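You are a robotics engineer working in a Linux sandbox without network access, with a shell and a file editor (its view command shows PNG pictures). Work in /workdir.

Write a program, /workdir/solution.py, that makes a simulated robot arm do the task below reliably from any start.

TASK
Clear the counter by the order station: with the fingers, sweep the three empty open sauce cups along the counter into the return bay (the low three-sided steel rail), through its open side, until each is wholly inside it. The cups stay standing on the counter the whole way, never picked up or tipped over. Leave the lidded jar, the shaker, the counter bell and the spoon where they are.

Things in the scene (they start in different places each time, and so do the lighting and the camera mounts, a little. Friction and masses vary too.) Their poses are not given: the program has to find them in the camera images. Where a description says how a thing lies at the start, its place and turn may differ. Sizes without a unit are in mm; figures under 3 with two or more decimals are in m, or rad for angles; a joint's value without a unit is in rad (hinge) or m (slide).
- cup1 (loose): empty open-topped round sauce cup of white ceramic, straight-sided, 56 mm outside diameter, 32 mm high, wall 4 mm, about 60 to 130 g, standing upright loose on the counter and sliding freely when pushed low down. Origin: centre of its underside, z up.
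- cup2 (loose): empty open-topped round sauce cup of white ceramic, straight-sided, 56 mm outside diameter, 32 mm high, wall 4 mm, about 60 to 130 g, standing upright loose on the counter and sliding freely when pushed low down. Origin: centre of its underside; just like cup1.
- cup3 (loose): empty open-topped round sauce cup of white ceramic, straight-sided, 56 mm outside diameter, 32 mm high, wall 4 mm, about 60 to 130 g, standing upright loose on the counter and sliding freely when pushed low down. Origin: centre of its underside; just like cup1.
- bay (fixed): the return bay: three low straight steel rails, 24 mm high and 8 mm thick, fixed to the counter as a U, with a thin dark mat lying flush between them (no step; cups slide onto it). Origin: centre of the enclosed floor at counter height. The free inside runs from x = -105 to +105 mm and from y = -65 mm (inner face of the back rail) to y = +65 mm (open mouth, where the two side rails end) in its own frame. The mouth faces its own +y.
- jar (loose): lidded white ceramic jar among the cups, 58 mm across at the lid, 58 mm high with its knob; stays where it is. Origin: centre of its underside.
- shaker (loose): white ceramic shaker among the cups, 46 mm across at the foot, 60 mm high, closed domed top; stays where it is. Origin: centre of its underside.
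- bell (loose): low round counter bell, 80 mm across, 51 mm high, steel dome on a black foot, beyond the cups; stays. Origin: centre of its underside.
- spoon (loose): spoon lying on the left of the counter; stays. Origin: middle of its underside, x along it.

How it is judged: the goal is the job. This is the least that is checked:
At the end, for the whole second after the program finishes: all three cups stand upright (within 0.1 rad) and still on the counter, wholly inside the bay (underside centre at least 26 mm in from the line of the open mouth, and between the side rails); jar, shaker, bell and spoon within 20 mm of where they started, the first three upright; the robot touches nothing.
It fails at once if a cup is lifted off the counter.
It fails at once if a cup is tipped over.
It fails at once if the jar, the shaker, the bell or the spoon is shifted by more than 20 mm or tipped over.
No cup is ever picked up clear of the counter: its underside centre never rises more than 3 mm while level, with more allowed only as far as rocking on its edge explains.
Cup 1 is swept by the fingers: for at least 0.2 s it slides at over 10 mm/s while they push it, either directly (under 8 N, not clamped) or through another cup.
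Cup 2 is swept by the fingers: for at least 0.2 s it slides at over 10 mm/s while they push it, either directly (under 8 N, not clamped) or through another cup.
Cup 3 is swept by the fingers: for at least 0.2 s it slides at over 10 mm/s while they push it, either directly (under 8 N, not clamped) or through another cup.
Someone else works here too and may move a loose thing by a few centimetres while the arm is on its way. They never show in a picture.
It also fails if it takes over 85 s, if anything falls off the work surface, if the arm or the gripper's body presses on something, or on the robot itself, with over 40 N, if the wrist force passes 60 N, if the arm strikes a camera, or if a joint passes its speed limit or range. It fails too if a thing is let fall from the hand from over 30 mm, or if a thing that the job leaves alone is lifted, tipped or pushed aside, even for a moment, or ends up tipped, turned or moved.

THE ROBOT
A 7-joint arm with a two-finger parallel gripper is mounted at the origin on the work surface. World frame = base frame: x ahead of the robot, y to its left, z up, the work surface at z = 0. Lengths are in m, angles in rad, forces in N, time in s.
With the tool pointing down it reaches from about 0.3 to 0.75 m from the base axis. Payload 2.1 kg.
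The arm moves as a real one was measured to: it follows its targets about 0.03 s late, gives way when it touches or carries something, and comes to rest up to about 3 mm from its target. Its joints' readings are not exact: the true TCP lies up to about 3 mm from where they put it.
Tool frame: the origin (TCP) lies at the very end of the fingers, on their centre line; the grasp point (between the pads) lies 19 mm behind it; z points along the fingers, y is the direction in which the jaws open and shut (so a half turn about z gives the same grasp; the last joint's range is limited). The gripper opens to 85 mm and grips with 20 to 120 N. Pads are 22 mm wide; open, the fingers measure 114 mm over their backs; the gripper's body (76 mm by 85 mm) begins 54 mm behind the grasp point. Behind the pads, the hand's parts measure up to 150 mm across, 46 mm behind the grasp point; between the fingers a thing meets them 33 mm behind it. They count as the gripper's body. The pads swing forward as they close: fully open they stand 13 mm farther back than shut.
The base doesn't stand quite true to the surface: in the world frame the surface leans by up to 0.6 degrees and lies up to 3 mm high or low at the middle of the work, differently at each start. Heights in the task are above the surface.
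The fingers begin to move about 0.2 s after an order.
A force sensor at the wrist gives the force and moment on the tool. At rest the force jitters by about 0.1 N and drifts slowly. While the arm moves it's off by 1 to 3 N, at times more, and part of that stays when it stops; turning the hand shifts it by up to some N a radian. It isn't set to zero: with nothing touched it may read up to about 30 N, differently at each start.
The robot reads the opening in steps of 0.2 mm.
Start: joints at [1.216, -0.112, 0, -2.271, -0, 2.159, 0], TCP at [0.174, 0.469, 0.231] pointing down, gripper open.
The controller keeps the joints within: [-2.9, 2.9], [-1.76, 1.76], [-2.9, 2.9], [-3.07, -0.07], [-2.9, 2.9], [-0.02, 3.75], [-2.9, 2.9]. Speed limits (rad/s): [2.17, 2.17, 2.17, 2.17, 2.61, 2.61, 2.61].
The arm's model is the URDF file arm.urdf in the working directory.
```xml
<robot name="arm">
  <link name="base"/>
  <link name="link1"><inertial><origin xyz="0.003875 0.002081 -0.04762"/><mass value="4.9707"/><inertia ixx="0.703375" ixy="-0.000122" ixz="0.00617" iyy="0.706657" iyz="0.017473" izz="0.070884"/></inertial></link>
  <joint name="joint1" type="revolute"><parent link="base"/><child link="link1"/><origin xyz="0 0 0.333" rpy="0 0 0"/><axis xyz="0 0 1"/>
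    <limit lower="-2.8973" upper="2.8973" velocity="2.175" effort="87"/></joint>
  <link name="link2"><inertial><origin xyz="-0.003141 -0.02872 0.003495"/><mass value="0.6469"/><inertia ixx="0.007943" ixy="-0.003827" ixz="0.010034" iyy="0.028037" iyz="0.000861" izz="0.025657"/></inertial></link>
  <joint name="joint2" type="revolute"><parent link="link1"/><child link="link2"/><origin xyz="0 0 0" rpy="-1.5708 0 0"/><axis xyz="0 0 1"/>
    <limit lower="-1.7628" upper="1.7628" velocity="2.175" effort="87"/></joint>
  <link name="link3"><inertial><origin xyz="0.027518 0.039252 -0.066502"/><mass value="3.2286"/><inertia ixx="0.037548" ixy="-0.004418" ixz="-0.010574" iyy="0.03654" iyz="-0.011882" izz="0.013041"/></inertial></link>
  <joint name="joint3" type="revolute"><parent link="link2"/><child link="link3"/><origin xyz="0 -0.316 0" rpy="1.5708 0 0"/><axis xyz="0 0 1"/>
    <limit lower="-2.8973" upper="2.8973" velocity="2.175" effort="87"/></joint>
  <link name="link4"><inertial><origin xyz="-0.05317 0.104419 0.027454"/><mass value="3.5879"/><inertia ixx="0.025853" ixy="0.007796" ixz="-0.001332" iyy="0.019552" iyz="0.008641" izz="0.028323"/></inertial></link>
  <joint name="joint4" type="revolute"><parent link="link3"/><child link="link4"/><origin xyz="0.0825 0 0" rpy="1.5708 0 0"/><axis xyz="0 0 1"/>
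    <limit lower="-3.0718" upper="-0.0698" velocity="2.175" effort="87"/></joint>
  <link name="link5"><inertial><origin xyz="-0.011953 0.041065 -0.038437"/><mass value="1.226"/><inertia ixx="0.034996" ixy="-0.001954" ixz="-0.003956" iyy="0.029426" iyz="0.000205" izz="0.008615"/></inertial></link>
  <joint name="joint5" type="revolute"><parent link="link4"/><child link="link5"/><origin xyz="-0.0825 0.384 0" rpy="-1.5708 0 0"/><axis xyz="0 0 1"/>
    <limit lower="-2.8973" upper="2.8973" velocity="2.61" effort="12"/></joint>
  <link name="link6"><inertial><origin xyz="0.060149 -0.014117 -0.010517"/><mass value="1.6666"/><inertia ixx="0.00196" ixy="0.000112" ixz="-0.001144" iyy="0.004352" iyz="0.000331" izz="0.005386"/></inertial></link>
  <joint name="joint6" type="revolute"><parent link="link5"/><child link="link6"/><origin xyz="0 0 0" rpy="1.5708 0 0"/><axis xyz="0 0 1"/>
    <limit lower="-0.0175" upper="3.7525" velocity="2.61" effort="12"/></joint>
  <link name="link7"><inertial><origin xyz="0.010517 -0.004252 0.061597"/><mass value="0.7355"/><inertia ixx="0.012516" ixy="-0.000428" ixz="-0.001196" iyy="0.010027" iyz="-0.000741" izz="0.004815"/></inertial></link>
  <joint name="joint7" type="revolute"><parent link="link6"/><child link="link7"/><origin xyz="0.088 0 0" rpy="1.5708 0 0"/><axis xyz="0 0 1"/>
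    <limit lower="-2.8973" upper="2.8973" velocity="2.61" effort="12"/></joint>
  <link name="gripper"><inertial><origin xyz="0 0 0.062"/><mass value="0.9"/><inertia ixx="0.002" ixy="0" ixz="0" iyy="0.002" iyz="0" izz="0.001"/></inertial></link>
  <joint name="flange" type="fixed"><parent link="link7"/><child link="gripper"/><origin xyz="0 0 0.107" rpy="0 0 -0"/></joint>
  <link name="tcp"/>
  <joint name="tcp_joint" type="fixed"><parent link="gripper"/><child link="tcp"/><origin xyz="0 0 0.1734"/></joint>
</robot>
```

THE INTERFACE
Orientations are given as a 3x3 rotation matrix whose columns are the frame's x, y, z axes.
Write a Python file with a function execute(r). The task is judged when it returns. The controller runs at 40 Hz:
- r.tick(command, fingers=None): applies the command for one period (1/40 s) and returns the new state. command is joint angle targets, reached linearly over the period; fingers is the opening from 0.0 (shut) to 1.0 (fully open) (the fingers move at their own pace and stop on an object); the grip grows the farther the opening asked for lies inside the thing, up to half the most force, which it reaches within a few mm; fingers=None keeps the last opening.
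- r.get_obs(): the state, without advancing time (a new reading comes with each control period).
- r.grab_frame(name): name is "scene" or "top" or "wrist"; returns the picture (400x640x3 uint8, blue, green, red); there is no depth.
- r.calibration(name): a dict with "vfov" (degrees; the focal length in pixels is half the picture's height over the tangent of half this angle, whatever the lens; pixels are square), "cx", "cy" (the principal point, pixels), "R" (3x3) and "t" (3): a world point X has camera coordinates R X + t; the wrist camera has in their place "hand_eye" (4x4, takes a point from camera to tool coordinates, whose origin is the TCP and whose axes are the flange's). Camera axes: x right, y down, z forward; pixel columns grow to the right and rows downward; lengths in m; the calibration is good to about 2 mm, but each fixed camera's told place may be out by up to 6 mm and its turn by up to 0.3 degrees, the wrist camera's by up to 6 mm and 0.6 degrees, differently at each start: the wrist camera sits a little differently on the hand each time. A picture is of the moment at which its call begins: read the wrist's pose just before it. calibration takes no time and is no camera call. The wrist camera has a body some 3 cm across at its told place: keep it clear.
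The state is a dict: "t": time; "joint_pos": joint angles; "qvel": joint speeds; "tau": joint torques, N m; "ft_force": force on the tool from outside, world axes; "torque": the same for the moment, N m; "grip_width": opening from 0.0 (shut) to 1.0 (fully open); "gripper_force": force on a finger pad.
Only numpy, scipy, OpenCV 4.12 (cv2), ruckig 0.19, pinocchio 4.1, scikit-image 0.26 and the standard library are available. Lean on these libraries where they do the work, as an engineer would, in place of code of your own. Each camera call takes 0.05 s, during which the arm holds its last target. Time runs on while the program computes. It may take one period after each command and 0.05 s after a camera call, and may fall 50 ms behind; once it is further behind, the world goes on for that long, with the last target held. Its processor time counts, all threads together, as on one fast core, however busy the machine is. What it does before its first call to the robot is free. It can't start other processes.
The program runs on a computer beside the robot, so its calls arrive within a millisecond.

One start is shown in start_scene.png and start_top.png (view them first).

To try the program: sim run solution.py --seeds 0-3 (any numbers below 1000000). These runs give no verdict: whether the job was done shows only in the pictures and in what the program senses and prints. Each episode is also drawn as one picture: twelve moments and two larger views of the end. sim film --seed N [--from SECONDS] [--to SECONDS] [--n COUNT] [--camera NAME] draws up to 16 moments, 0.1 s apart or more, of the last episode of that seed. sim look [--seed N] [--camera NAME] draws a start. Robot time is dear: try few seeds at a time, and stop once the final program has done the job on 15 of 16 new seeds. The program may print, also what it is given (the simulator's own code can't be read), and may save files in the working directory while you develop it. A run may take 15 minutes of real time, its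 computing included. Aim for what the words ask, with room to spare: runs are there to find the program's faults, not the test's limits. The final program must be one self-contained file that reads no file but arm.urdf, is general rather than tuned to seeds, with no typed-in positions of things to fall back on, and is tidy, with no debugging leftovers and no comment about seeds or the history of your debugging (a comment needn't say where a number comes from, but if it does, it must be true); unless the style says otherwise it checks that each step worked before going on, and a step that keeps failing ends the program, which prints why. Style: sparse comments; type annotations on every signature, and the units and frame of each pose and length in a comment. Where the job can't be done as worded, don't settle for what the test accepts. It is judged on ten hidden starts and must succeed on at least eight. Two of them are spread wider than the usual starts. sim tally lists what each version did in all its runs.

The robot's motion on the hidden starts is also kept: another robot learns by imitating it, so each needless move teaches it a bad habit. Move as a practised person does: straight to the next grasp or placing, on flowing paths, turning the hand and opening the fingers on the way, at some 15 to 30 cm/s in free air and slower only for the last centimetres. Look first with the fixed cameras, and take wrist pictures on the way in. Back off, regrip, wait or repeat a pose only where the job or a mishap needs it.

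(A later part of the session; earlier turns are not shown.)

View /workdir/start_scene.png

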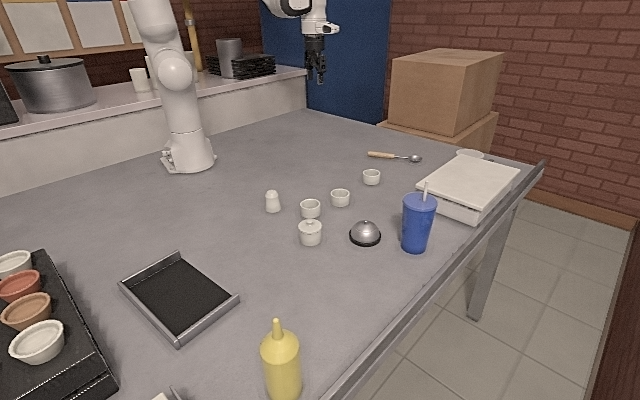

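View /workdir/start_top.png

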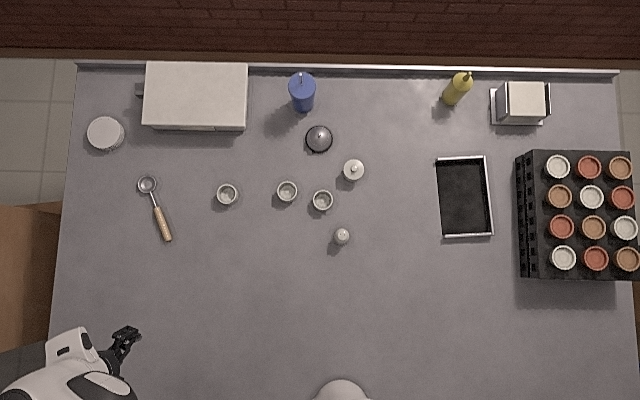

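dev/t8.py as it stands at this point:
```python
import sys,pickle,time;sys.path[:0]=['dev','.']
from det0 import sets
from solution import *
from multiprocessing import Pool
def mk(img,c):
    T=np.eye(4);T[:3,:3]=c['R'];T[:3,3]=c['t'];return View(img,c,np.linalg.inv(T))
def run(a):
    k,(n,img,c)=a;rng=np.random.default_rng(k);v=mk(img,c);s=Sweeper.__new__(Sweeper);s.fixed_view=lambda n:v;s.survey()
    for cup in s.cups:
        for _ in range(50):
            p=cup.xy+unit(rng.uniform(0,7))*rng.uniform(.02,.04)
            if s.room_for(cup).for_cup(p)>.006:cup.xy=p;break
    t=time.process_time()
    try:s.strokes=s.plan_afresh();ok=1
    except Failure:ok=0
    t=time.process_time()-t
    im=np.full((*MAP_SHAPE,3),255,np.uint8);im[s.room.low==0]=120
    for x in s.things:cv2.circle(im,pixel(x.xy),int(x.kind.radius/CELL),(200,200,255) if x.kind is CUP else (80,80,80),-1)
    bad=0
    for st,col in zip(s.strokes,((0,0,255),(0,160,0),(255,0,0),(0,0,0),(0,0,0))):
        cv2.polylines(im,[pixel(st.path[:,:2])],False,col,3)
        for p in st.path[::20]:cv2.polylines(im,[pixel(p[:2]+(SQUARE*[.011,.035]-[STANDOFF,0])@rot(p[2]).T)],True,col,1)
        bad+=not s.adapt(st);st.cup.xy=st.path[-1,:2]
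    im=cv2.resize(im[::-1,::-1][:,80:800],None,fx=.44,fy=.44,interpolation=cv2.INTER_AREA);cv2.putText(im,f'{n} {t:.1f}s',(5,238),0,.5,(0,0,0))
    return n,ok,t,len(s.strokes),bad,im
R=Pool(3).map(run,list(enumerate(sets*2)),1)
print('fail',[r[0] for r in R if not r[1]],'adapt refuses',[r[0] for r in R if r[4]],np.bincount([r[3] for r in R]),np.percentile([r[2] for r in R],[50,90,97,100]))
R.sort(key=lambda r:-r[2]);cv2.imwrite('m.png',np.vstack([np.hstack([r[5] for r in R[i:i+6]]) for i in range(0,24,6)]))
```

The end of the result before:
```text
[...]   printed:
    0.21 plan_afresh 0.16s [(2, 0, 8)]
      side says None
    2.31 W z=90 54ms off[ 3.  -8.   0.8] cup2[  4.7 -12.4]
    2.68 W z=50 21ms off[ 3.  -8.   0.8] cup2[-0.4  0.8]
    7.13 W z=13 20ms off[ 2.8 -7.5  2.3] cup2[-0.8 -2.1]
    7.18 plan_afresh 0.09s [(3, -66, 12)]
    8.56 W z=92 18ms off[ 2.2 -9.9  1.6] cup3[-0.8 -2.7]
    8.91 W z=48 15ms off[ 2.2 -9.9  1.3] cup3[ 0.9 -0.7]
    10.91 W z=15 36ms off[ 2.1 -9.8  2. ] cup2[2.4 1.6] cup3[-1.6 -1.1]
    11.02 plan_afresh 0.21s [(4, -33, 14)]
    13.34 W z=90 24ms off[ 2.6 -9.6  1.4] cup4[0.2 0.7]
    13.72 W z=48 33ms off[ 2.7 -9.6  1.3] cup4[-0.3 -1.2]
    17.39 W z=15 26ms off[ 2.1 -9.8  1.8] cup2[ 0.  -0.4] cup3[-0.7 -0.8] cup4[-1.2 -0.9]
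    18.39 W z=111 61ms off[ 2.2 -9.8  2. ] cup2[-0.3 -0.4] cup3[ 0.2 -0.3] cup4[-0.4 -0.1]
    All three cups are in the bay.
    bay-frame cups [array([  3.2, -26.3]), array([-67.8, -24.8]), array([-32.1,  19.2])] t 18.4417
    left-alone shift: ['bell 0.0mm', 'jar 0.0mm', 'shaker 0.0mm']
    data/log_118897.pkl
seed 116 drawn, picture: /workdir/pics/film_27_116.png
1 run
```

```bash
cd /workdir; sed -i 's/R.sort(key=lambda r:-r\[2\]);/print([r[0] for r in R if r[3]==1]);R.sort(key=lambda r:-r[2]-99*(r[3]==1));/; s/range(0,24,6)/range(0,12,6)/' dev/t8.py; sed -i 's/    t=time.process_time()-t$/    t=time.process_time()-t\n    if len(s.strokes)==1:print(n,np.linalg.norm(s.bay.to_map(ROW),axis=1))/' dev/t8.py;  export OMP_NUM_THREADS=1 OPENBLAS_NUM_THREADS=1; python3 dev/t8.py
```

View /workdir/m.png

```text
l119 [0.67874192 0.73527182 0.79326585]
l119 [0.67874192 0.73527182 0.79326585]
fail [] adapt refuses [] [  0   2   0 253   9] [0.53671621 0.71290646 0.86935238 3.53812039]
['l119', 'l119']
```

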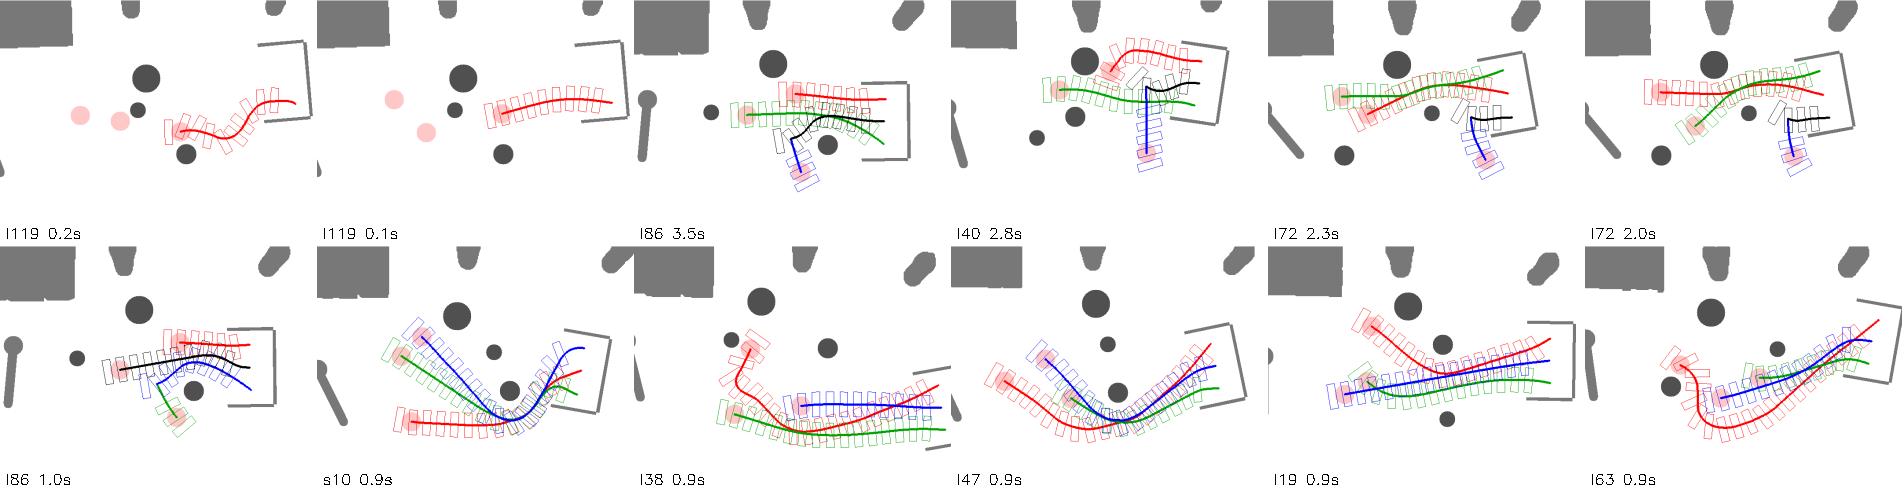

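```bash
cd /workdir; cat solution.py dev/hook.py > dev/dbg.py; sim run dev/dbg.py --seeds 210; sed -n '1,125p' solution.py; python3 -m pyflakes solution.py 2>&1 | head
```

```bash
cd /workdir; sed -n '/^def approach/,/^class Arm/p' solution.py; sed -n '/^def match/,/^def find_bay/p' solution.py
```

```text
seed 210: ran (22.55 s, 0.25 s of it while the program computed)
  peaks (forces smoothed over 0.04 s; joint_speed as a share of its limit): {'wrist_N': 2.12, 'joint_speed': 0.48}; upsets: ['cup1 was moved 23 mm at 2.0 s']
  printed:
    0.40 plan_afresh 0.59s [(4, 66, 12), (2, -66, 13), (3, 0, 16)]
    2.25 W z=87 28ms off[ 2.8  6.1 -2.6] cup4[3.  6.4]
    2.58 W z=45 34ms off[ 2.8  6.1 -3.1] cup4[-0.8  0.6]
    2.90 T 39ms moved ['cup3[-18.7 -12.3]']
    7.92 W z=10 13ms off[2.3 5.  1.5] cup4[-0.5 -0.9]
    9.93 W z=90 18ms off[ 0.2  6.  -0.7] cup2[-3.6  0.9] jar1[-2.8  0.6]
    10.30 W z=46 17ms off[ 0.3  6.  -0.9] cup2[ 0.8 -1.2]
    13.10 W z=14 15ms off[-1.6  5.8  1.4] cup2[-0.6 -0.7]
    13.20 reroute 0.13s [(3, 0, 15)]
    15.57 W z=88 24ms off[ 1.   6.4 -1.9] cup3[-1.   0.8] shaker5[-0.1  0.2]
    15.93 W z=47 17ms off[ 1.1  6.4 -2.2] cup3[ 0.3 -0.7]
    20.05 W z=14 65ms off[-1.4  5.9  2.1] cup2[-0.2 -0.6] cup3[-0.6 -1.1] cup4[ 3.4 -1.1]
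    21.05 W z=112 32ms off[-1.4  5.9  2.2] cup2[0.7 0.3] cup3[ 0.3 -0.1] cup4[0.6 0.3]
    All three cups are in the bay.
    bay-frame cups [array([-63.2,   0.2]), array([0.4, 1.4]), array([69.2,  0.6])] t 21.1
    left-alone shift: ['bell 0.0mm', 'jar 0.0mm', 'shaker 2.9mm']
    data/log_99796.pkl
seed 210 drawn, picture: /workdir/pics/film_28_210.png
1 run
"""Sweep three sauce cups into the return bay, each nested against two partly open fingers.

Lengths are in m, angles in rad, forces in N. Positions are in the map frame unless a comment says
otherwise: the world frame as the top camera sees it, with the counter at z = 0. A heading is the
direction in which the hand pushes (tool -x, wrist camera leading), measured from +x. A cup pose is
(x, y, heading); a hand pose is the TCP's (x, y, z, heading), tool pointing down.
"""
from __future__ import annotations

import copy
import itertools
import time
from dataclasses import dataclass, replace
from typing import Any, Callable

import cv2
import numpy as np
import pinocchio as pin
from scipy.interpolate import CubicSpline
from scipy.ndimage import gaussian_filter1d, map_coordinates, minimum_filter1d
from skimage.graph import MCP_Geometric

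Array = np.ndarray
cv2.setNumThreads(1)

CUP_RADIUS, CUP_HEIGHT = 0.028, 0.032
BAY_HALF = np.array([0.105, 0.065])  # free inside, bay frame
RAIL_WIDTH, RAIL_HEIGHT = 0.008, 0.024
TALLEST = 0.060  # of the loose things
SQUARE = np.array([[1, 1], [1, -1], [-1, -1], [-1, 1]])

AREA = np.array([[0.20, -0.56], [0.90, 0.60]])  # corners of the mapped part of the counter
LOOSE_AREA = np.array([[0.25, -0.44], [0.85, 0.48]])  # corners of the part searched for round things
CELL, COARSE = 0.00125, 0.006  # grid steps of the obstacle map and of the route estimate
MAP_SHAPE = tuple(np.round((AREA[1] - AREA[0]) / CELL).astype(int))

FULL_GAP, GAP = 0.085, 0.030  # between the pads: fully open, and while sweeping
PAD_HALF = 0.011
STANDOFF = PAD_HALF + np.sqrt(CUP_RADIUS ** 2 - (GAP / 2) ** 2)  # from the TCP to a nested cup's centre
LANDING = 0.005  # the fingers come down at least this far behind the cup
BACK_OFF = 0.009  # from the cup, before the fingers rise
SWEEP_HEIGHT, CRUISE_HEIGHT = 0.013, 0.110  # of the TCP
REACH = (0.29, 0.77)  # from the base axis
WRIST_RANGE = 2.82  # used of the last joint's, either way
# Places for the cups, bay frame: a row, and a tighter pack for when the row cannot be filled.
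ROW = np.array([(-0.066, 0.0), (0.0, 0.0), (0.066, 0.0)])
BACK_ROW, FRONT_ROW = ROW - (0, 0.026), np.array([(-0.033, 0.020), (0.033, 0.020)])
TIGHT, ROOMY = 0.004, 0.022  # least and preferred clearance

PERIOD = 0.025  # s
AIR_SPEED, SWEEP_SPEED, LOOK_SPEED, TOUCH_SPEED = 0.28, 0.17, 0.17, 0.06  # m/s
STRETCHED_SPEED = 0.13  # m/s at full reach, where the elbow turns fast
AIR_ACCEL, SWEEP_ACCEL = 0.9, 0.45  # m/s^2
TURN_SPEED = 1.4  # rad/s
TURN_LENGTH = 0.10  # length of path that a radian of turning counts as
BUMP_FORCE = 12.0


class Failure(Exception):
    """The job cannot go on; the message says why."""


def unit(angle: Array | float) -> Array:
    return np.stack([np.cos(angle), np.sin(angle)], axis=-1)


def rot(angle: float) -> Array:
    return np.array([unit(angle), unit(angle + np.pi / 2)]).T


def ease(share: Array | float) -> Array:
    share = np.clip(share, 0, 1)
    return share ** 2 * (3 - 2 * share)


def run_length(points: Array) -> Array:
    return np.r_[0, np.cumsum(np.linalg.norm(np.diff(points, axis=0), axis=1))]


def lattice(corner: Array, shape: tuple[int, ...], step: float) -> Array:
    return corner + step * np.moveaxis(np.indices(shape), 0, -1)


def pixel(xy: Array, step: float = CELL) -> Array:
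    """(column, row) of points on a picture of AREA."""
    return np.round((xy - AREA[0]) / step).astype(np.int32)[..., ::-1].copy()


@dataclass(frozen=True)
class Kind:
    """A round thing, known in pictures by a level circle and the shades across it."""
    name: str
    height: float  # of that circle
    probes: tuple[tuple[float, float], ...]  # pairs of radii: lighter, darker
    edges: tuple[tuple[float, float], ...]  # the same, close on either side of its sharp edges
    least: float  # lowest believable match
    radius: float  # widest
    flank: float  # how far a finger, which widens upward, stands out from its pad's face beside it
    slack: float = 0.0  # clearance forgone because a touch does no harm


CUP = Kind("cup", CUP_HEIGHT, ((0.026, 0.030), (0.026, 0.022)), ((0.027, 0.029), (0.025, 0.023)),
           0.24, CUP_RADIUS, 0.018, 0.002)
JAR = Kind("jar", 0.045, ((0.027, 0.0315), (0.021, 0.0315), (0.017, 0.035)), ((0.0275, 0.0305),), 0.45, 0.029, 0.025)
SHAKER = Kind("shaker", 0.055, ((0.012, 0.027), (0.005, 0.032)), ((0.012, 0.017), (0.016, 0.021)), 0.5, 0.023, 0.023)
BELL = Kind("bell", 0.006, ((0.045, 0.038), (0.050, 0.038)), ((0.042, 0.039),), 0.45, 0.040, 0.014)


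@dataclass(eq=False)
class Thing:
    kind: Kind
    xy: Array  # centre
    from_top: bool = True  # xy is still the top camera's own measure


@dataclass
class Bay:
    xy: Array  # centre of its floor
    yaw: float

    def to_map(self, local: Array) -> Array:
        return self.xy + np.asarray(local) @ rot(self.yaw).T

    def to_local(self, xy: Array) -> Array:
        return (xy - self.xy) @ rot(self.yaw)
```

```text
def approach(room: Room, start: Array, cup: Thing, first: Array) -> Array:
    """The most flowing flight from the hand pose start to the cup pose first that keeps clear of all things."""
    forward = unit(first[2])
    touch = np.r_[first[:2] - STANDOFF * forward, SWEEP_HEIGHT]
    heights = [CRUISE_HEIGHT]
    if CUP_HEIGHT + 0.008 < start[2] < CRUISE_HEIGHT and abs(start[3] - first[2]) < 1:
        heights.insert(0, start[2])
    for height, (bend, back) in itertools.product(heights, ((1, 0.022), (1, 0.014), (0.7, 0.009), (0.5, LANDING))):
        down = touch - np.r_[back * forward, 0]
        poses = flight(room, start, np.r_[down[:2], height, first[2]], bend, [down, touch], [(0.014, back - 0.001)])
        low = poses[poses[:, 2] < TALLEST + 0.01][:, [0, 1, 3]]
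        ends = np.minimum(room.for_hand(low[[0, -1]], 0.0).min() - 0.001, 0.012)
        above_rim = poses[(poses[:, 2] < CUP_HEIGHT + 0.008) & (poses[:, 2] > SWEEP_HEIGHT + 0.012)]
        if (room.for_hand(low, 0.0).min() >= ends
                and np.linalg.norm(above_rim[:, :2] - cup.xy, axis=1).min() > STANDOFF + LANDING - 0.001):
            break
    return poses


def timetable(poses: Array, speeds: Array, accels: Array) -> Array:
    """Progress (a fractional index into the hand poses) in each period of a smooth move from rest to rest,
    within the limits given for each pose."""
    points = poses * [1, 1, 1, TURN_LENGTH]
    steps = np.maximum(np.diff(run_length(points)), 1e-6)
    bends = np.linalg.norm(np.diff(np.diff(points, axis=0) / steps[:, None], axis=0), axis=1) / steps[1:]
    speeds = np.minimum(speeds, TURN_SPEED / np.r_[1e-3, np.abs(np.diff(poses[:, 3])) / steps + 1e-3])
    speeds = np.minimum(speeds, np.interp(np.hypot(*poses[:, :2].T), (0.69, REACH[1]), (AIR_SPEED, STRETCHED_SPEED)))
    squared = minimum_filter1d(np.minimum(speeds ** 2, accels / np.r_[1, np.maximum(bends, 1e-3), 1]), 3)
    squared[[0, -1]] = 0
    gain = np.r_[0, np.cumsum(2 * accels[1:] * steps)]
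    squared = np.minimum(np.minimum.accumulate(squared - gain) + gain,
                         np.minimum.accumulate((squared + gain)[::-1])[::-1] - gain)
    speed = np.sqrt(np.maximum(squared, 0))
    times = np.r_[0, np.cumsum(2 * steps / np.maximum(speed[1:] + speed[:-1], 1e-3))]
    # Averaging over about one swing of the arm keeps it from ringing.
    along, swing = np.r_[0, np.cumsum(steps)], 9
    done = np.interp(np.arange(2 - swing, times[-1] / PERIOD + swing) * PERIOD, times, along)
    return np.interp(np.convolve(done, np.ones(swing) / swing, "valid"), along, np.arange(len(poses)))


# ---------------------------------------------------------------- acting

class Arm:
def match(view: View, kind: Kind, box: Array, others: list[Thing], count: int = 1,
          step: float = 0.002) -> list[tuple[Array, float]]:
    """The best places for things of this kind inside box (two corners), each with its score of up to 1."""
    pad = int(np.max(kind.probes) / step) + 1
    rows, cols = ((box[1] - box[0]) / step).astype(int) + 1
    flat = view.flatten(view.light, box[0] - pad * step, (rows + 2 * pad, cols + 2 * pad), step, kind.height)

    def probe(offset: Array) -> Array:
        i, j = np.round(offset / step).astype(int) + pad
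        return flat[i:i + rows, j:j + cols]

    def rule_out(other: Thing) -> None:
        i, j = np.round((other.xy - box[0]) / step).astype(int)
        cv2.circle(score, (int(j), int(i)), int((other.kind.radius + kind.radius - 0.012) / step), -1.0, -1)

    # Asking for opposite sides at once rejects straight edges and corners; a rim is distinct enough without.
    # On the dark mat a cup is so bright that its rim hardly shows, so a strong outline earns some credit too.
    sides, span, credit = ((1,), 2 * np.pi, 0.1) if kind is CUP else ((1, -1), np.pi, 0.0)
    normals = unit(np.linspace(0, span, 32 // len(sides), endpoint=False))
    score = np.zeros((rows, cols), np.float32)
    for normal in normals:
        contrasts = [probe(side * light * normal) - probe(side * dark * normal)
                     for side in sides for light, dark in kind.probes]
        score += saturate(np.minimum.reduce(contrasts) + credit * contrasts[0], 0.08) / len(normals)
    for other in others:
        rule_out(other)
    found = []
    for _ in range(count):
        found.append((box[0] + step * np.array(np.unravel_index(score.argmax(), score.shape)), float(score.max())))
        rule_out(Thing(kind, found[-1][0]))
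    return found


def refine(view: View, kind: Kind, xy: Array, gauge: bool = False) -> Array:
    """(x, y, z) of the underside of the thing seen near xy; z is 0 unless gauged from its apparent size."""
    normals = np.c_[unit(np.arange(48) * np.pi / 24), np.zeros(48)]
    centre = np.r_[xy, kind.height]
    ray = (centre - view.eye) / (centre[2] - view.eye[2])
    for step, reach, rises in ((0.0012, 3, 0.004 * np.arange(-2, 3)), (0.0004, 2, 0.001 * np.arange(-3, 4))):
        shifts = lattice(np.array([-reach, -reach, 0]) * step, (2 * reach + 1, 2 * reach + 1, 1), step)
        centres = (centre + shifts + np.outer(rises if gauge else 0, ray)).reshape(-1, 1, 3)
        contrast = np.array([view.sample(centres + light * normals) - view.sample(centres + dark * normals)
                             for light, dark in kind.edges])
        in_sight = np.isfinite(contrast).all(axis=(0, 1))
        centre = centres[(saturate(contrast, 0.5).sum(0) @ in_sight).argmax(), 0] if in_sight.any() else centre
    return centre - [0, 0, kind.height]


def find_things(view: View) -> list[Thing]:
    def unlike_a_cup(found: tuple[Array, float]) -> float:
        return found[1] - max(match(view, CUP, found[0] + [[-0.008], [0.008]], [])[0][1], 0.4)

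    things: list[Thing] = []
    for kind, count in ((BELL, 1), (JAR, 1), (CUP, 3), (SHAKER, 1)):
        places = match(view, kind, LOOSE_AREA, things, 4 if kind is JAR else count)
        for xy, score in [max(places, key=unlike_a_cup)] if kind is JAR else places:
            if score < kind.least:
                raise Failure(f"a {kind.name} is missing from the top picture")
            things.append(Thing(kind, refine(view, kind, xy)[:2]))
    return things


def find_bay(view: View, cups: Array) -> Bay:
```

```bash
cd /workdir; python3 - <<'E'
import pickle,cv2,numpy as np
L=pickle.load(open('data/log_99796.pkl','rb'))
tops=[(t,im) for n,t,im,q in L['shots'] if n=='top'];print([round(t,1) for t,_ in tops])
cv2.imwrite('m0.png',tops[0][1])
cr=lambda im:cv2.resize(im[130:250,260:380],None,fx=5,fy=5,interpolation=cv2.INTER_CUBIC)
a,b=cr(tops[0][1]),cr(tops[-1][1])
cv2.imwrite('m.png',np.hstack([a,b,np.dstack([a[...,1],b[...,1],a[...,1]])]))
E
```

View /workdir/m.png

```text
[0.1, 2.9, 8.0, 10.6, 13.2, 16.3, 21.1]
```

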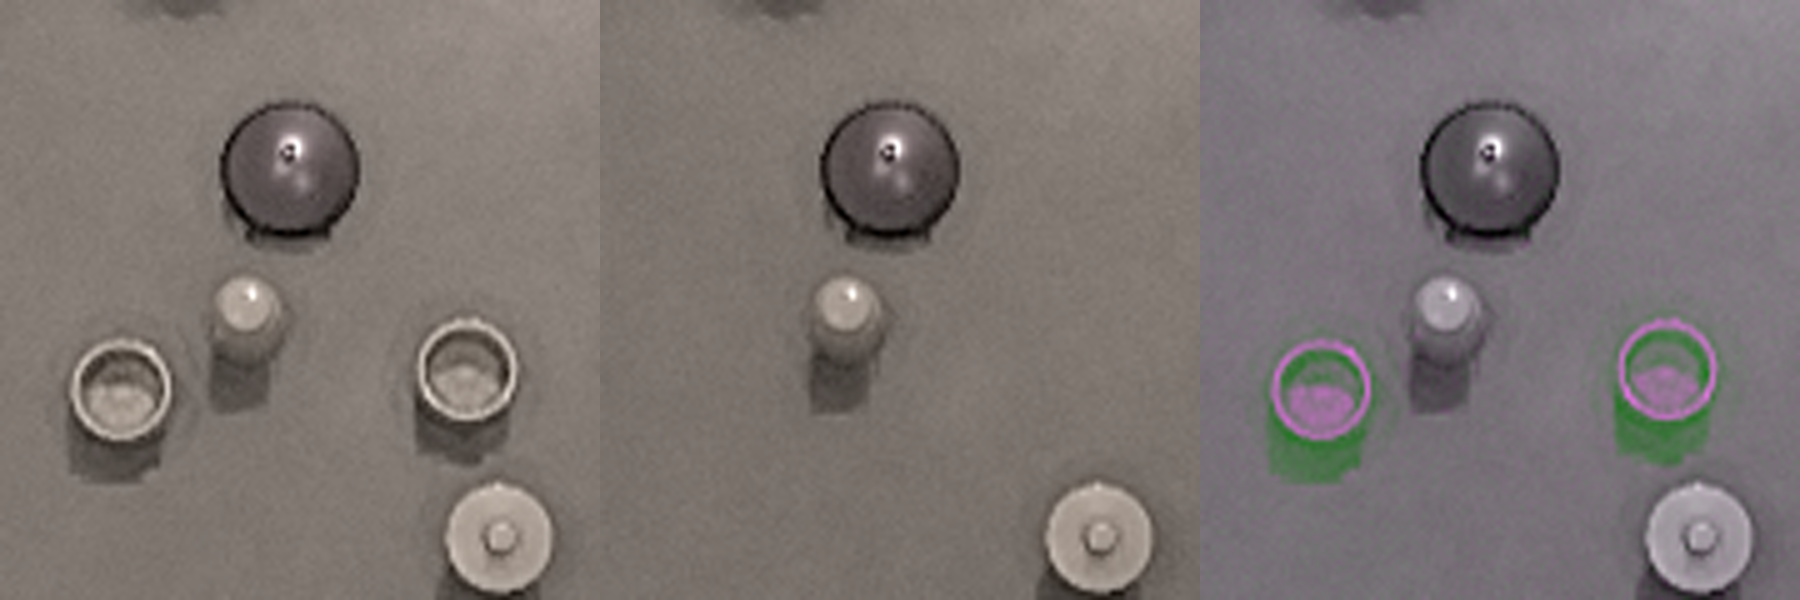

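```bash
cd /workdir; python3 - <<'E'
s=open('solution.py').read()
a='''    for step, reach, rises in ((0.0012, 3, 0.004'''
assert a in s
s=s.replace(a,'''    rough = 6 if kind is SHAKER else 3  # steps by which match may be out; the shaker's outline is soft
    for step, reach, rises in ((0.0012, rough, 0.004''')
open('solution.py','w').write(s)
E
awk 'length>120' solution.py; sim run solution.py --seeds 5000-5003; sim film --seed 5000 --camera top --n 2; python3 -c "
import cv2,glob,os
f=max(glob.glob('pics/*'),key=os.path.getmtime);print(f,cv2.imread(f).shape)"
```

```text
seed 5000: ran (23.52 s, 0.37 s of it while the program computed)
  peaks (forces smoothed over 0.04 s; joint_speed as a share of its limit): {'wrist_N': 2.14, 'joint_speed': 0.47}; upsets: ['cup1 was moved 32 mm at 1.5 s']
  printed:
    All three cups are in the bay.
seed 5001: ran (20.21 s, 0.16 s of it while the program computed)
  peaks (forces smoothed over 0.04 s; joint_speed as a share of its limit): {'wrist_N': 2.06, 'joint_speed': 0.65}
  printed:
    All three cups are in the bay.
seed 5002: ran (23.86 s, 0.38 s of it while the program computed)
  peaks (forces smoothed over 0.04 s; joint_speed as a share of its limit): {'wrist_N': 2.2, 'joint_speed': 0.5}; upsets: ['cup1 was moved 31 mm at 2.5 s']
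  printed:
    Replanning: things had been moved.
    All three cups are in the bay.
seed 5003: ran (20.56 s, 0.33 s of it while the program computed)
  peaks (forces smoothed over 0.04 s; joint_speed as a share of its limit): {'wrist_N': 2.11, 'joint_speed': 0.55}; upsets: ['cup1 was moved 25 mm at 2.2 s']
  printed:
    All three cups are in the bay.
seed 5000 drawn, picture: /workdir/pics/film_32_5000.png
seed 5001 drawn, picture: /workdir/pics/film_32_5001.png
seed 5002 drawn, picture: /workdir/pics/film_32_5002.png
seed 5003 drawn, picture: /workdir/pics/film_32_5003.png
4 run
picture: /workdir/pics/part_0_5000.png
pics/part_0_5000.png (450, 1200, 3)
```

```bash
cd /workdir; cat > dev/check.sh <<'E'
rm -f data/chk_*; for s in "$@"; do f=$(sim film --seed $s --camera top --n 2 | awk '{print $2}'); cp $f data/chk_$s.png; done
python3 - "$@" <<'P'
import sys,cv2,glob,numpy as np
T=[]
for s in sys.argv[1:]:
    p=cv2.imread(f'data/chk_{s}.png');a,b=p[:,:600],p[:,600:];f=cv2.imread(glob.glob(f'pics/film_*_{s}.png')[0])
    o=cv2.resize(np.dstack([a[...,1],b[...,1],a[...,1]])[110:335,60:460],(640,360),interpolation=cv2.INTER_CUBIC);cv2.putText(o,s,(5,25),0,.8,(0,255,255),2)
    T.append(np.hstack([o,cv2.resize(f[-450:,:600],(320,240))[np.clip(np.arange(360),0,239)]*(np.arange(360)<240)[:,None,None].astype(np.uint8)]))
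cv2.imwrite('m.png',np.vstack([np.hstack(T[i:i+2]) for i in range(0,len(T),2)]))
P
E
bash dev/check.sh 5000 5001 5002 5003
```

View /workdir/m.png

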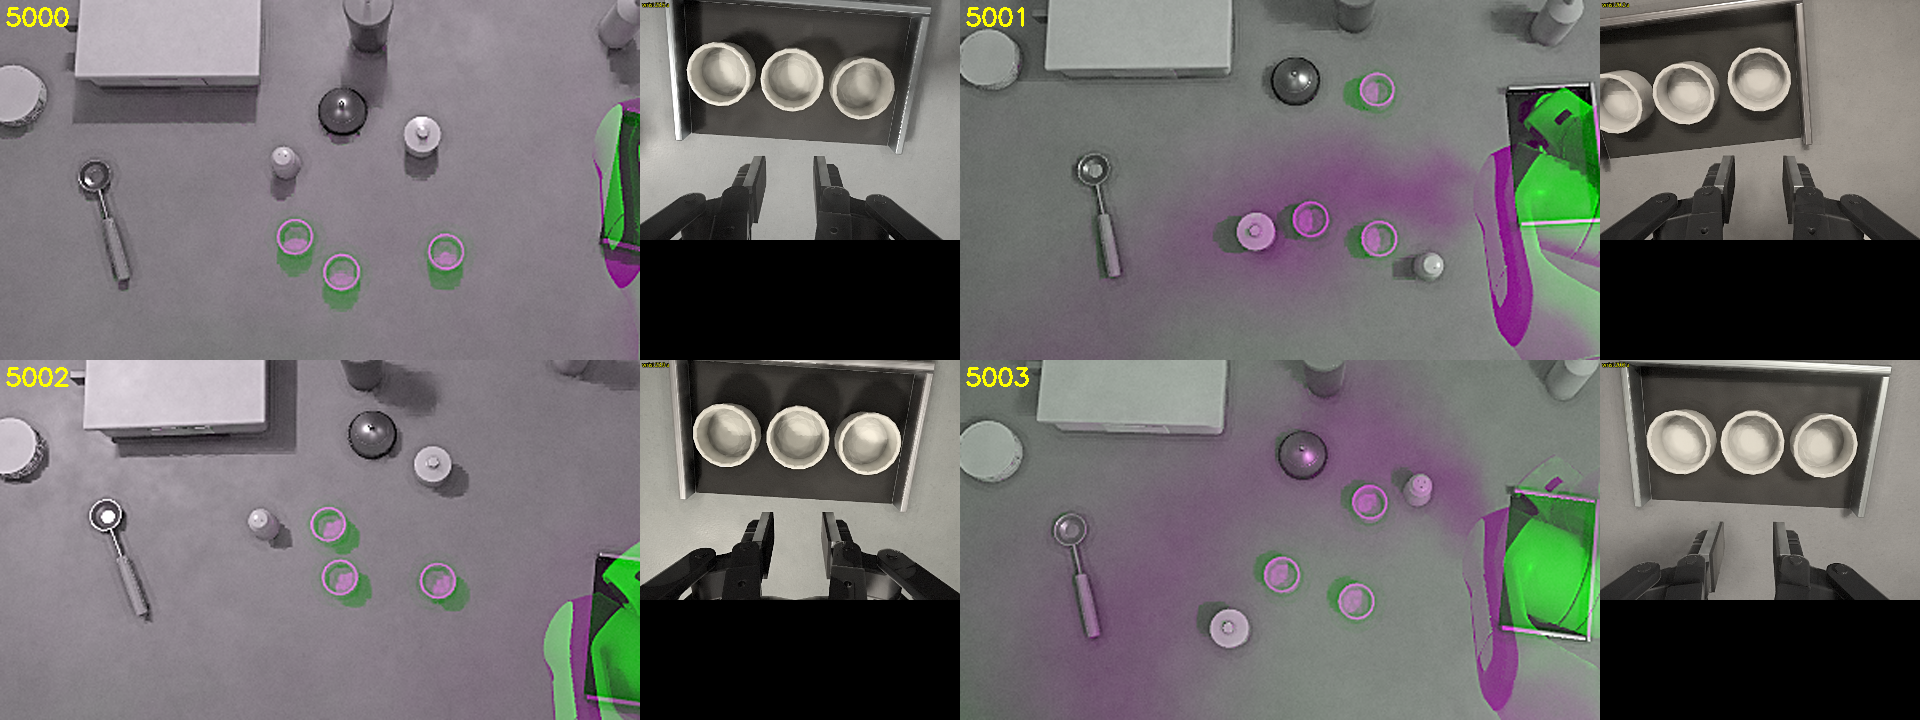

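```bash
cd /workdir; sim film --seed 5002 --from 2.0 --to 4.4 --n 12 --camera wrist; cp $(ls -t pics/part* | head -1) m2.png; sim run solution.py --seeds 5004-5009 | grep -v drawn;  bash dev/check.sh 5004 5005 5006 5007 5008 5009
```

View /workdir/m2.png

View /workdir/m.png

```text
picture: /workdir/pics/part_5_5002.png
seed 5004: ran (21.85 s, 0.35 s of it while the program computed)
  peaks (forces smoothed over 0.04 s; joint_speed as a share of its limit): {'wrist_N': 2.06, 'joint_speed': 0.34}
  printed:
    All three cups are in the bay.
seed 5005: ran (21.87 s, 0.34 s of it while the program computed)
  peaks (forces smoothed over 0.04 s; joint_speed as a share of its limit): {'wrist_N': 2.04, 'joint_speed': 0.5}
  printed:
    All three cups are in the bay.
seed 5006: ran (21.7 s, 0.33 s of it while the program computed)
  peaks (forces smoothed over 0.04 s; joint_speed as a share of its limit): {'wrist_N': 2.14, 'joint_speed': 0.38}
  printed:
    All three cups are in the bay.
seed 5007: ran (20.73 s, 0.38 s of it while the program computed)
  peaks (forces smoothed over 0.04 s; joint_speed as a share of its limit): {'wrist_N': 2.04, 'joint_speed': 0.51}
  printed:
    All three cups are in the bay.
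seed 5008: ran (22.26 s, 0.36 s of it while the program computed)
  peaks (forces smoothed over 0.04 s; joint_speed as a share of its limit): {'wrist_N': 2.09, 'joint_speed': 0.48}
  printed:
    All three cups are in the bay.
seed 5009: ran (22.06 s, 0.53 s of it while the program computed)
  peaks (forces smoothed over 0.04 s; joint_speed as a share of its limit): {'wrist_N': 3.68, 'joint_speed': 0.44}; upsets: ['cup1 was moved 29 mm at 1.7 s']
  printed:
    Replanning: things had been moved.
    All three cups are in the bay.
6 run
```

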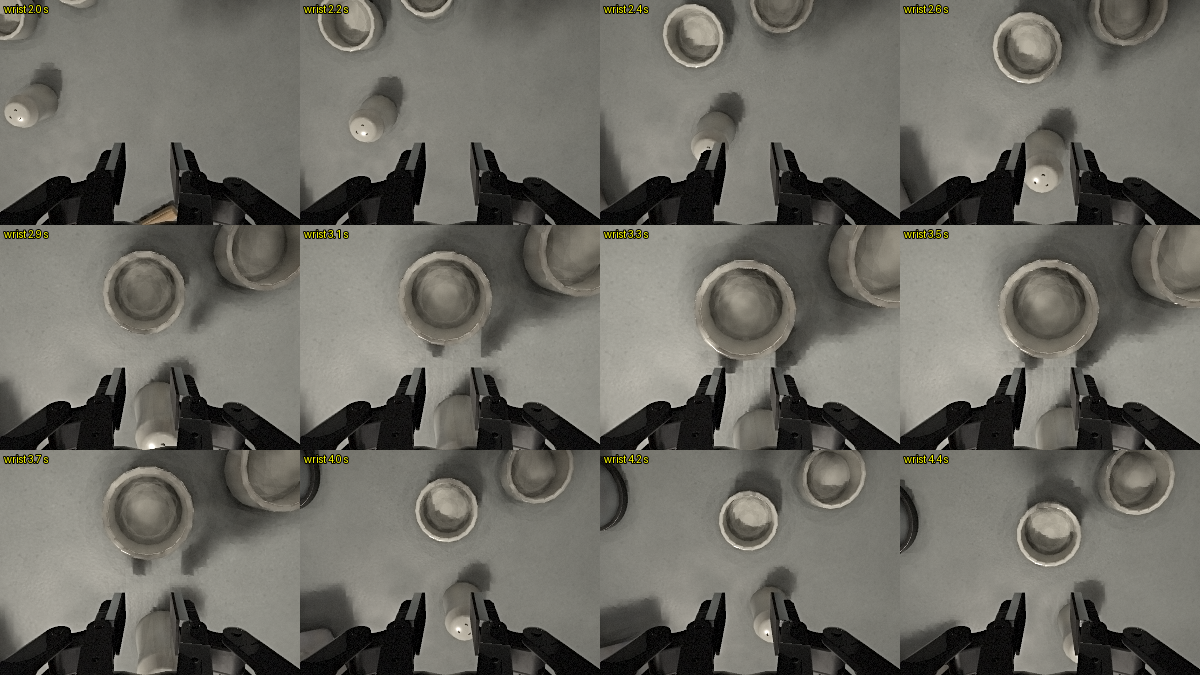

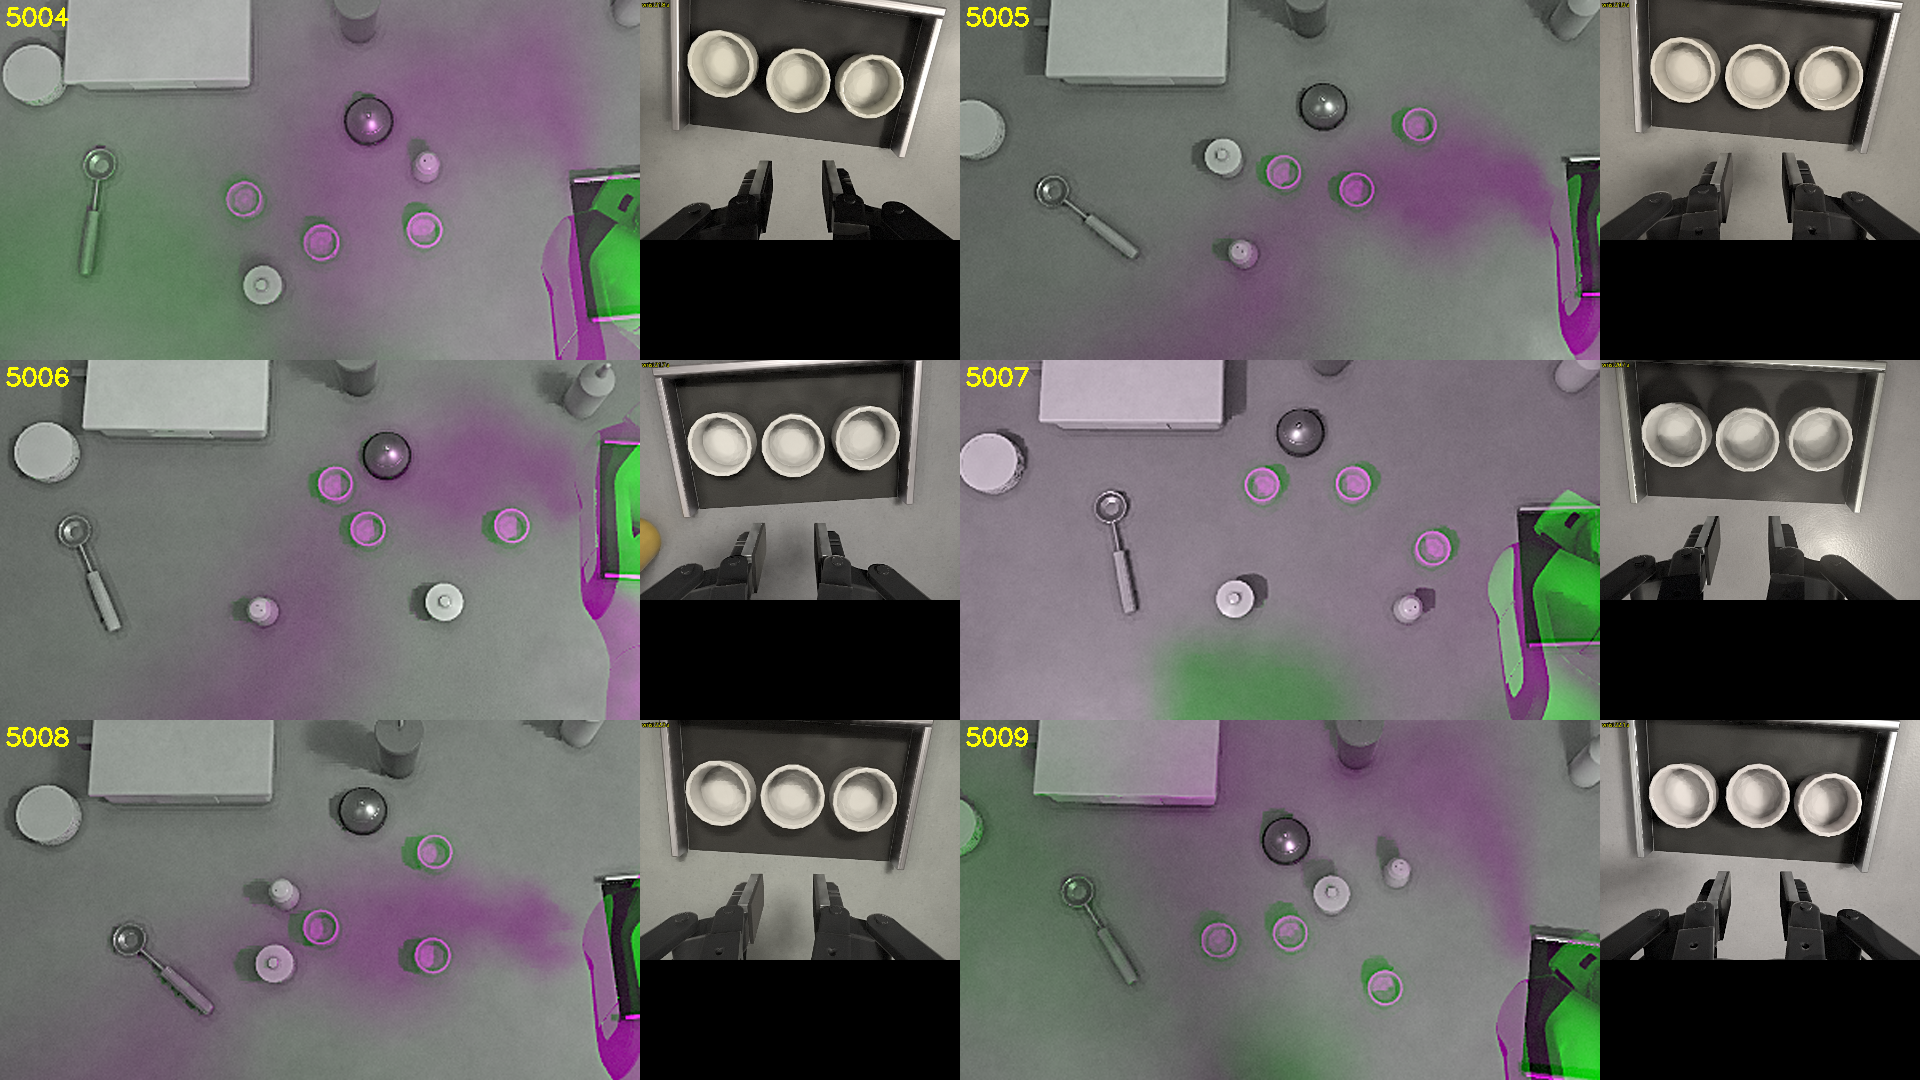

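```bash
cd /workdir; sim run solution.py --seeds 5010-5015 | grep -v drawn;  bash dev/check.sh 5010 5011 5012 5013 5014 5015; sim tally
```

View /workdir/m.png

```text
seed 5010: ran (21.82 s, 0.23 s of it while the program computed)
  peaks (forces smoothed over 0.04 s; joint_speed as a share of its limit): {'wrist_N': 2.07, 'joint_speed': 0.58}; upsets: ['cup1 was moved 34 mm at 2.1 s']
  printed:
    Replanning: things had been moved.
    All three cups are in the bay.
seed 5011: ran (20.07 s, 0.38 s of it while the program computed)
  peaks (forces smoothed over 0.04 s; joint_speed as a share of its limit): {'wrist_N': 2.13, 'joint_speed': 0.49}
  printed:
    All three cups are in the bay.
seed 5012: ran (20.42 s, 0.24 s of it while the program computed)
  peaks (forces smoothed over 0.04 s; joint_speed as a share of its limit): {'wrist_N': 2.1, 'joint_speed': 0.39}
  printed:
    All three cups are in the bay.
seed 5013: ran (23.88 s, 0.36 s of it while the program computed)
  peaks (forces smoothed over 0.04 s; joint_speed as a share of its limit): {'wrist_N': 2.09, 'joint_speed': 0.28}; upsets: ['cup1 was moved 25 mm at 8.9 s']
  printed:
    All three cups are in the bay.
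seed 5014: ran (22.62 s, 0.42 s of it while the program computed)
  peaks (forces smoothed over 0.04 s; joint_speed as a share of its limit): {'wrist_N': 2.06, 'joint_speed': 0.42}
  printed:
    All three cups are in the bay.
seed 5015: ran (26.07 s, 0.38 s of it while the program computed)
  peaks (forces smoothed over 0.04 s; joint_speed as a share of its limit): {'wrist_N': 2.05, 'joint_speed': 0.7}; upsets: ['cup1 was moved 31 mm at 1.8 s']
  printed:
    All three cups are in the bay.
6 run
version 1, dev/cap.py: 12 runs, on seeds 0-11; peak wrist force 0 N, highest fall 0 mm, largest shift of a thing to be left alone 0 mm
version 2, dev/explore.py: 1 runs, on seeds 0; peak wrist force 2 N, highest fall 0 mm, largest shift of a thing to be left alone 0 mm
version 3, dev/dbg.py: 1 runs, on seeds 0; peak wrist force 4 N, highest fall 0 mm, largest shift of a thing to be left alone 0 mm
version 4, dev/dbg.py: 4 runs, on seeds 1-4; peak wrist force 3 N, highest fall 0 mm, largest shift of a thing to be left alone 0 mm
version 5, dev/dbg.py: 4 runs, on seeds 10,116,163,195; peak wrist force 2 N, highest fall 0 mm, largest shift of a thing to be left alone 0 mm
version 6, dev/dbg2.py: 2 runs, on seeds 1,116; peak wrist force 5 N, highest fall 0 mm, largest shift of a thing to be left alone 0 mm
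version 7, dev/dbg2.py: 1 runs, on seeds 116; peak wrist force 10 N, highest fall 0 mm, largest shift of a thing to be left alone 0 mm
version 8, dev/dbg3.py: 1 runs, on seeds 116; peak wrist force 4 N, highest fall 0 mm, largest shift of a thing to be left alone 0 mm
version 9, dev/dbg3.py: 1 runs, on seeds 116; peak wrist force 3 N, highest fall 0 mm, largest shift of a thing to be left alone 0 mm
version 10, dev/dbg.py: 1 runs, on seeds 210; peak wrist force 2 N, highest fall 0 mm, largest shift of a thing to be left alone 0 mm
version 11, solution.py as it stands: 16 runs, on seeds 5000-5015; peak wrist force 4 N, highest fall 0 mm, largest shift of a thing to be left alone 0 mm
```

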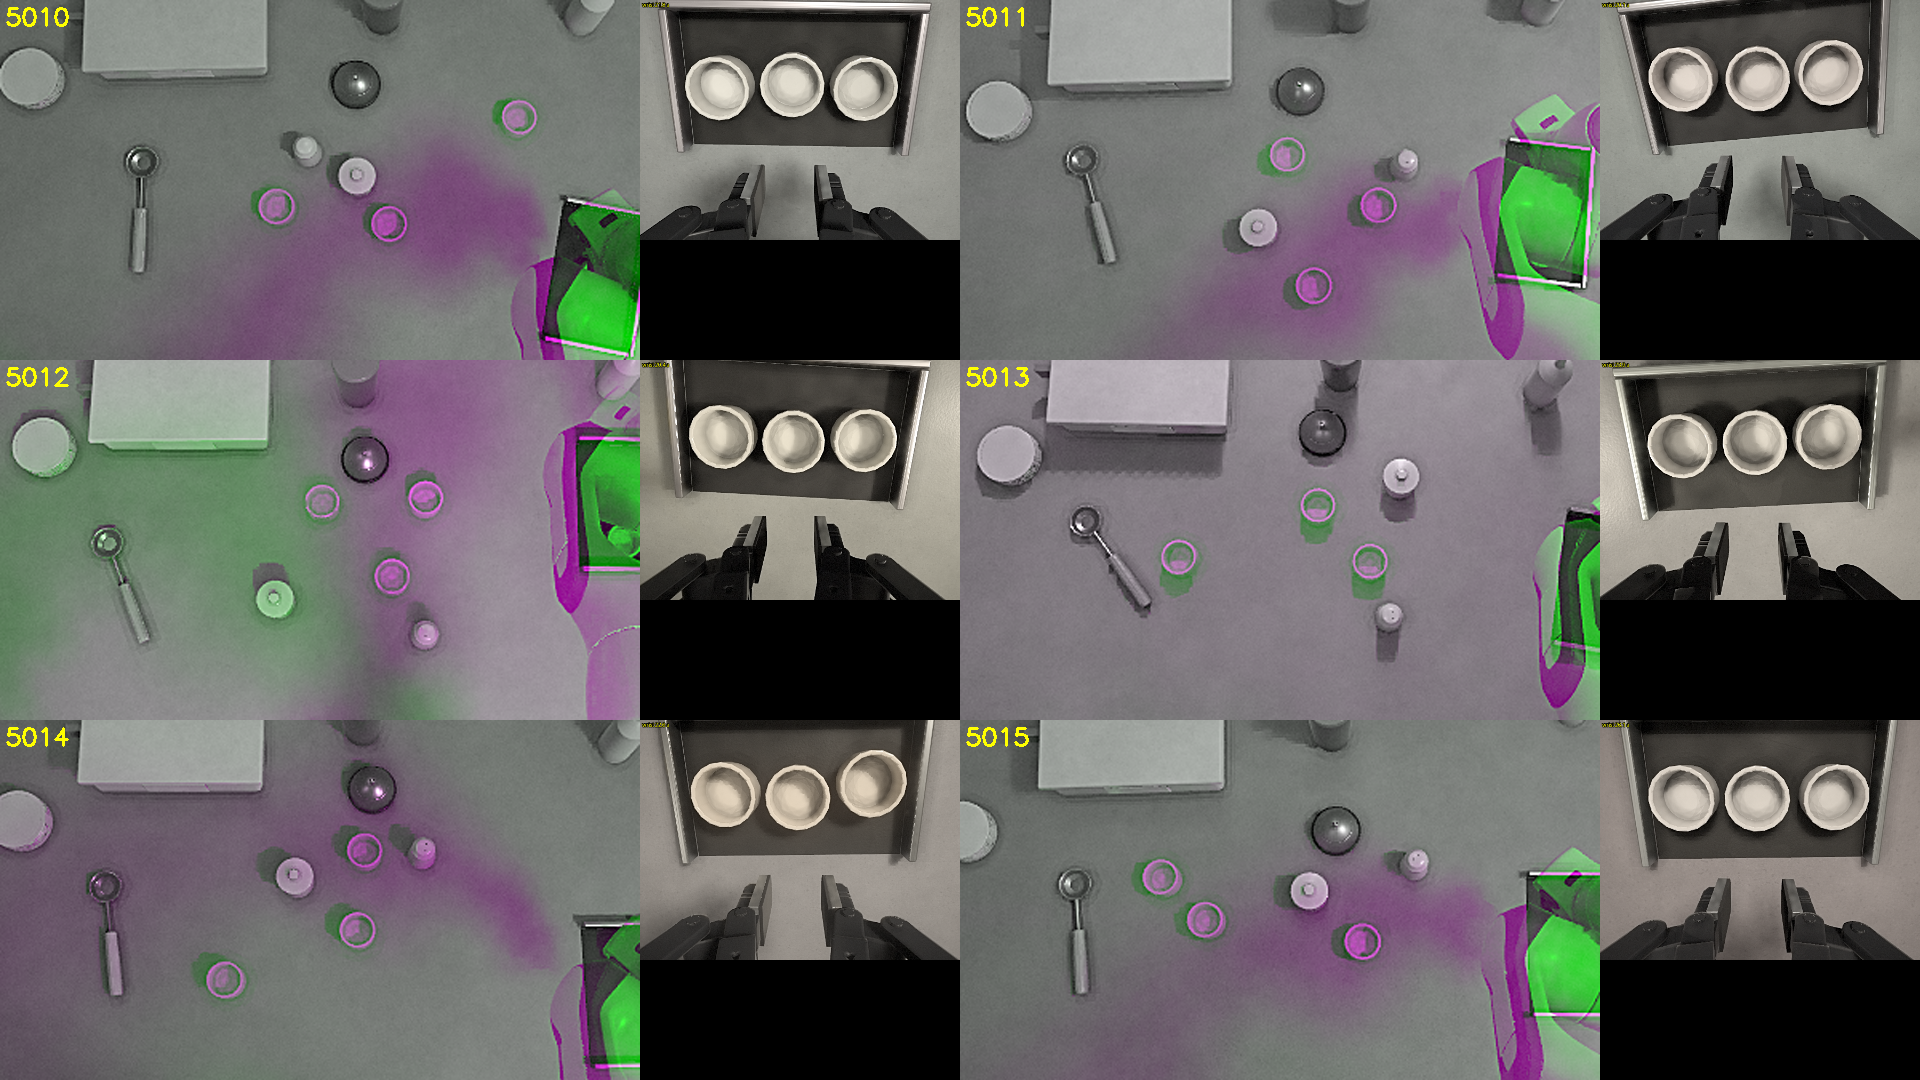

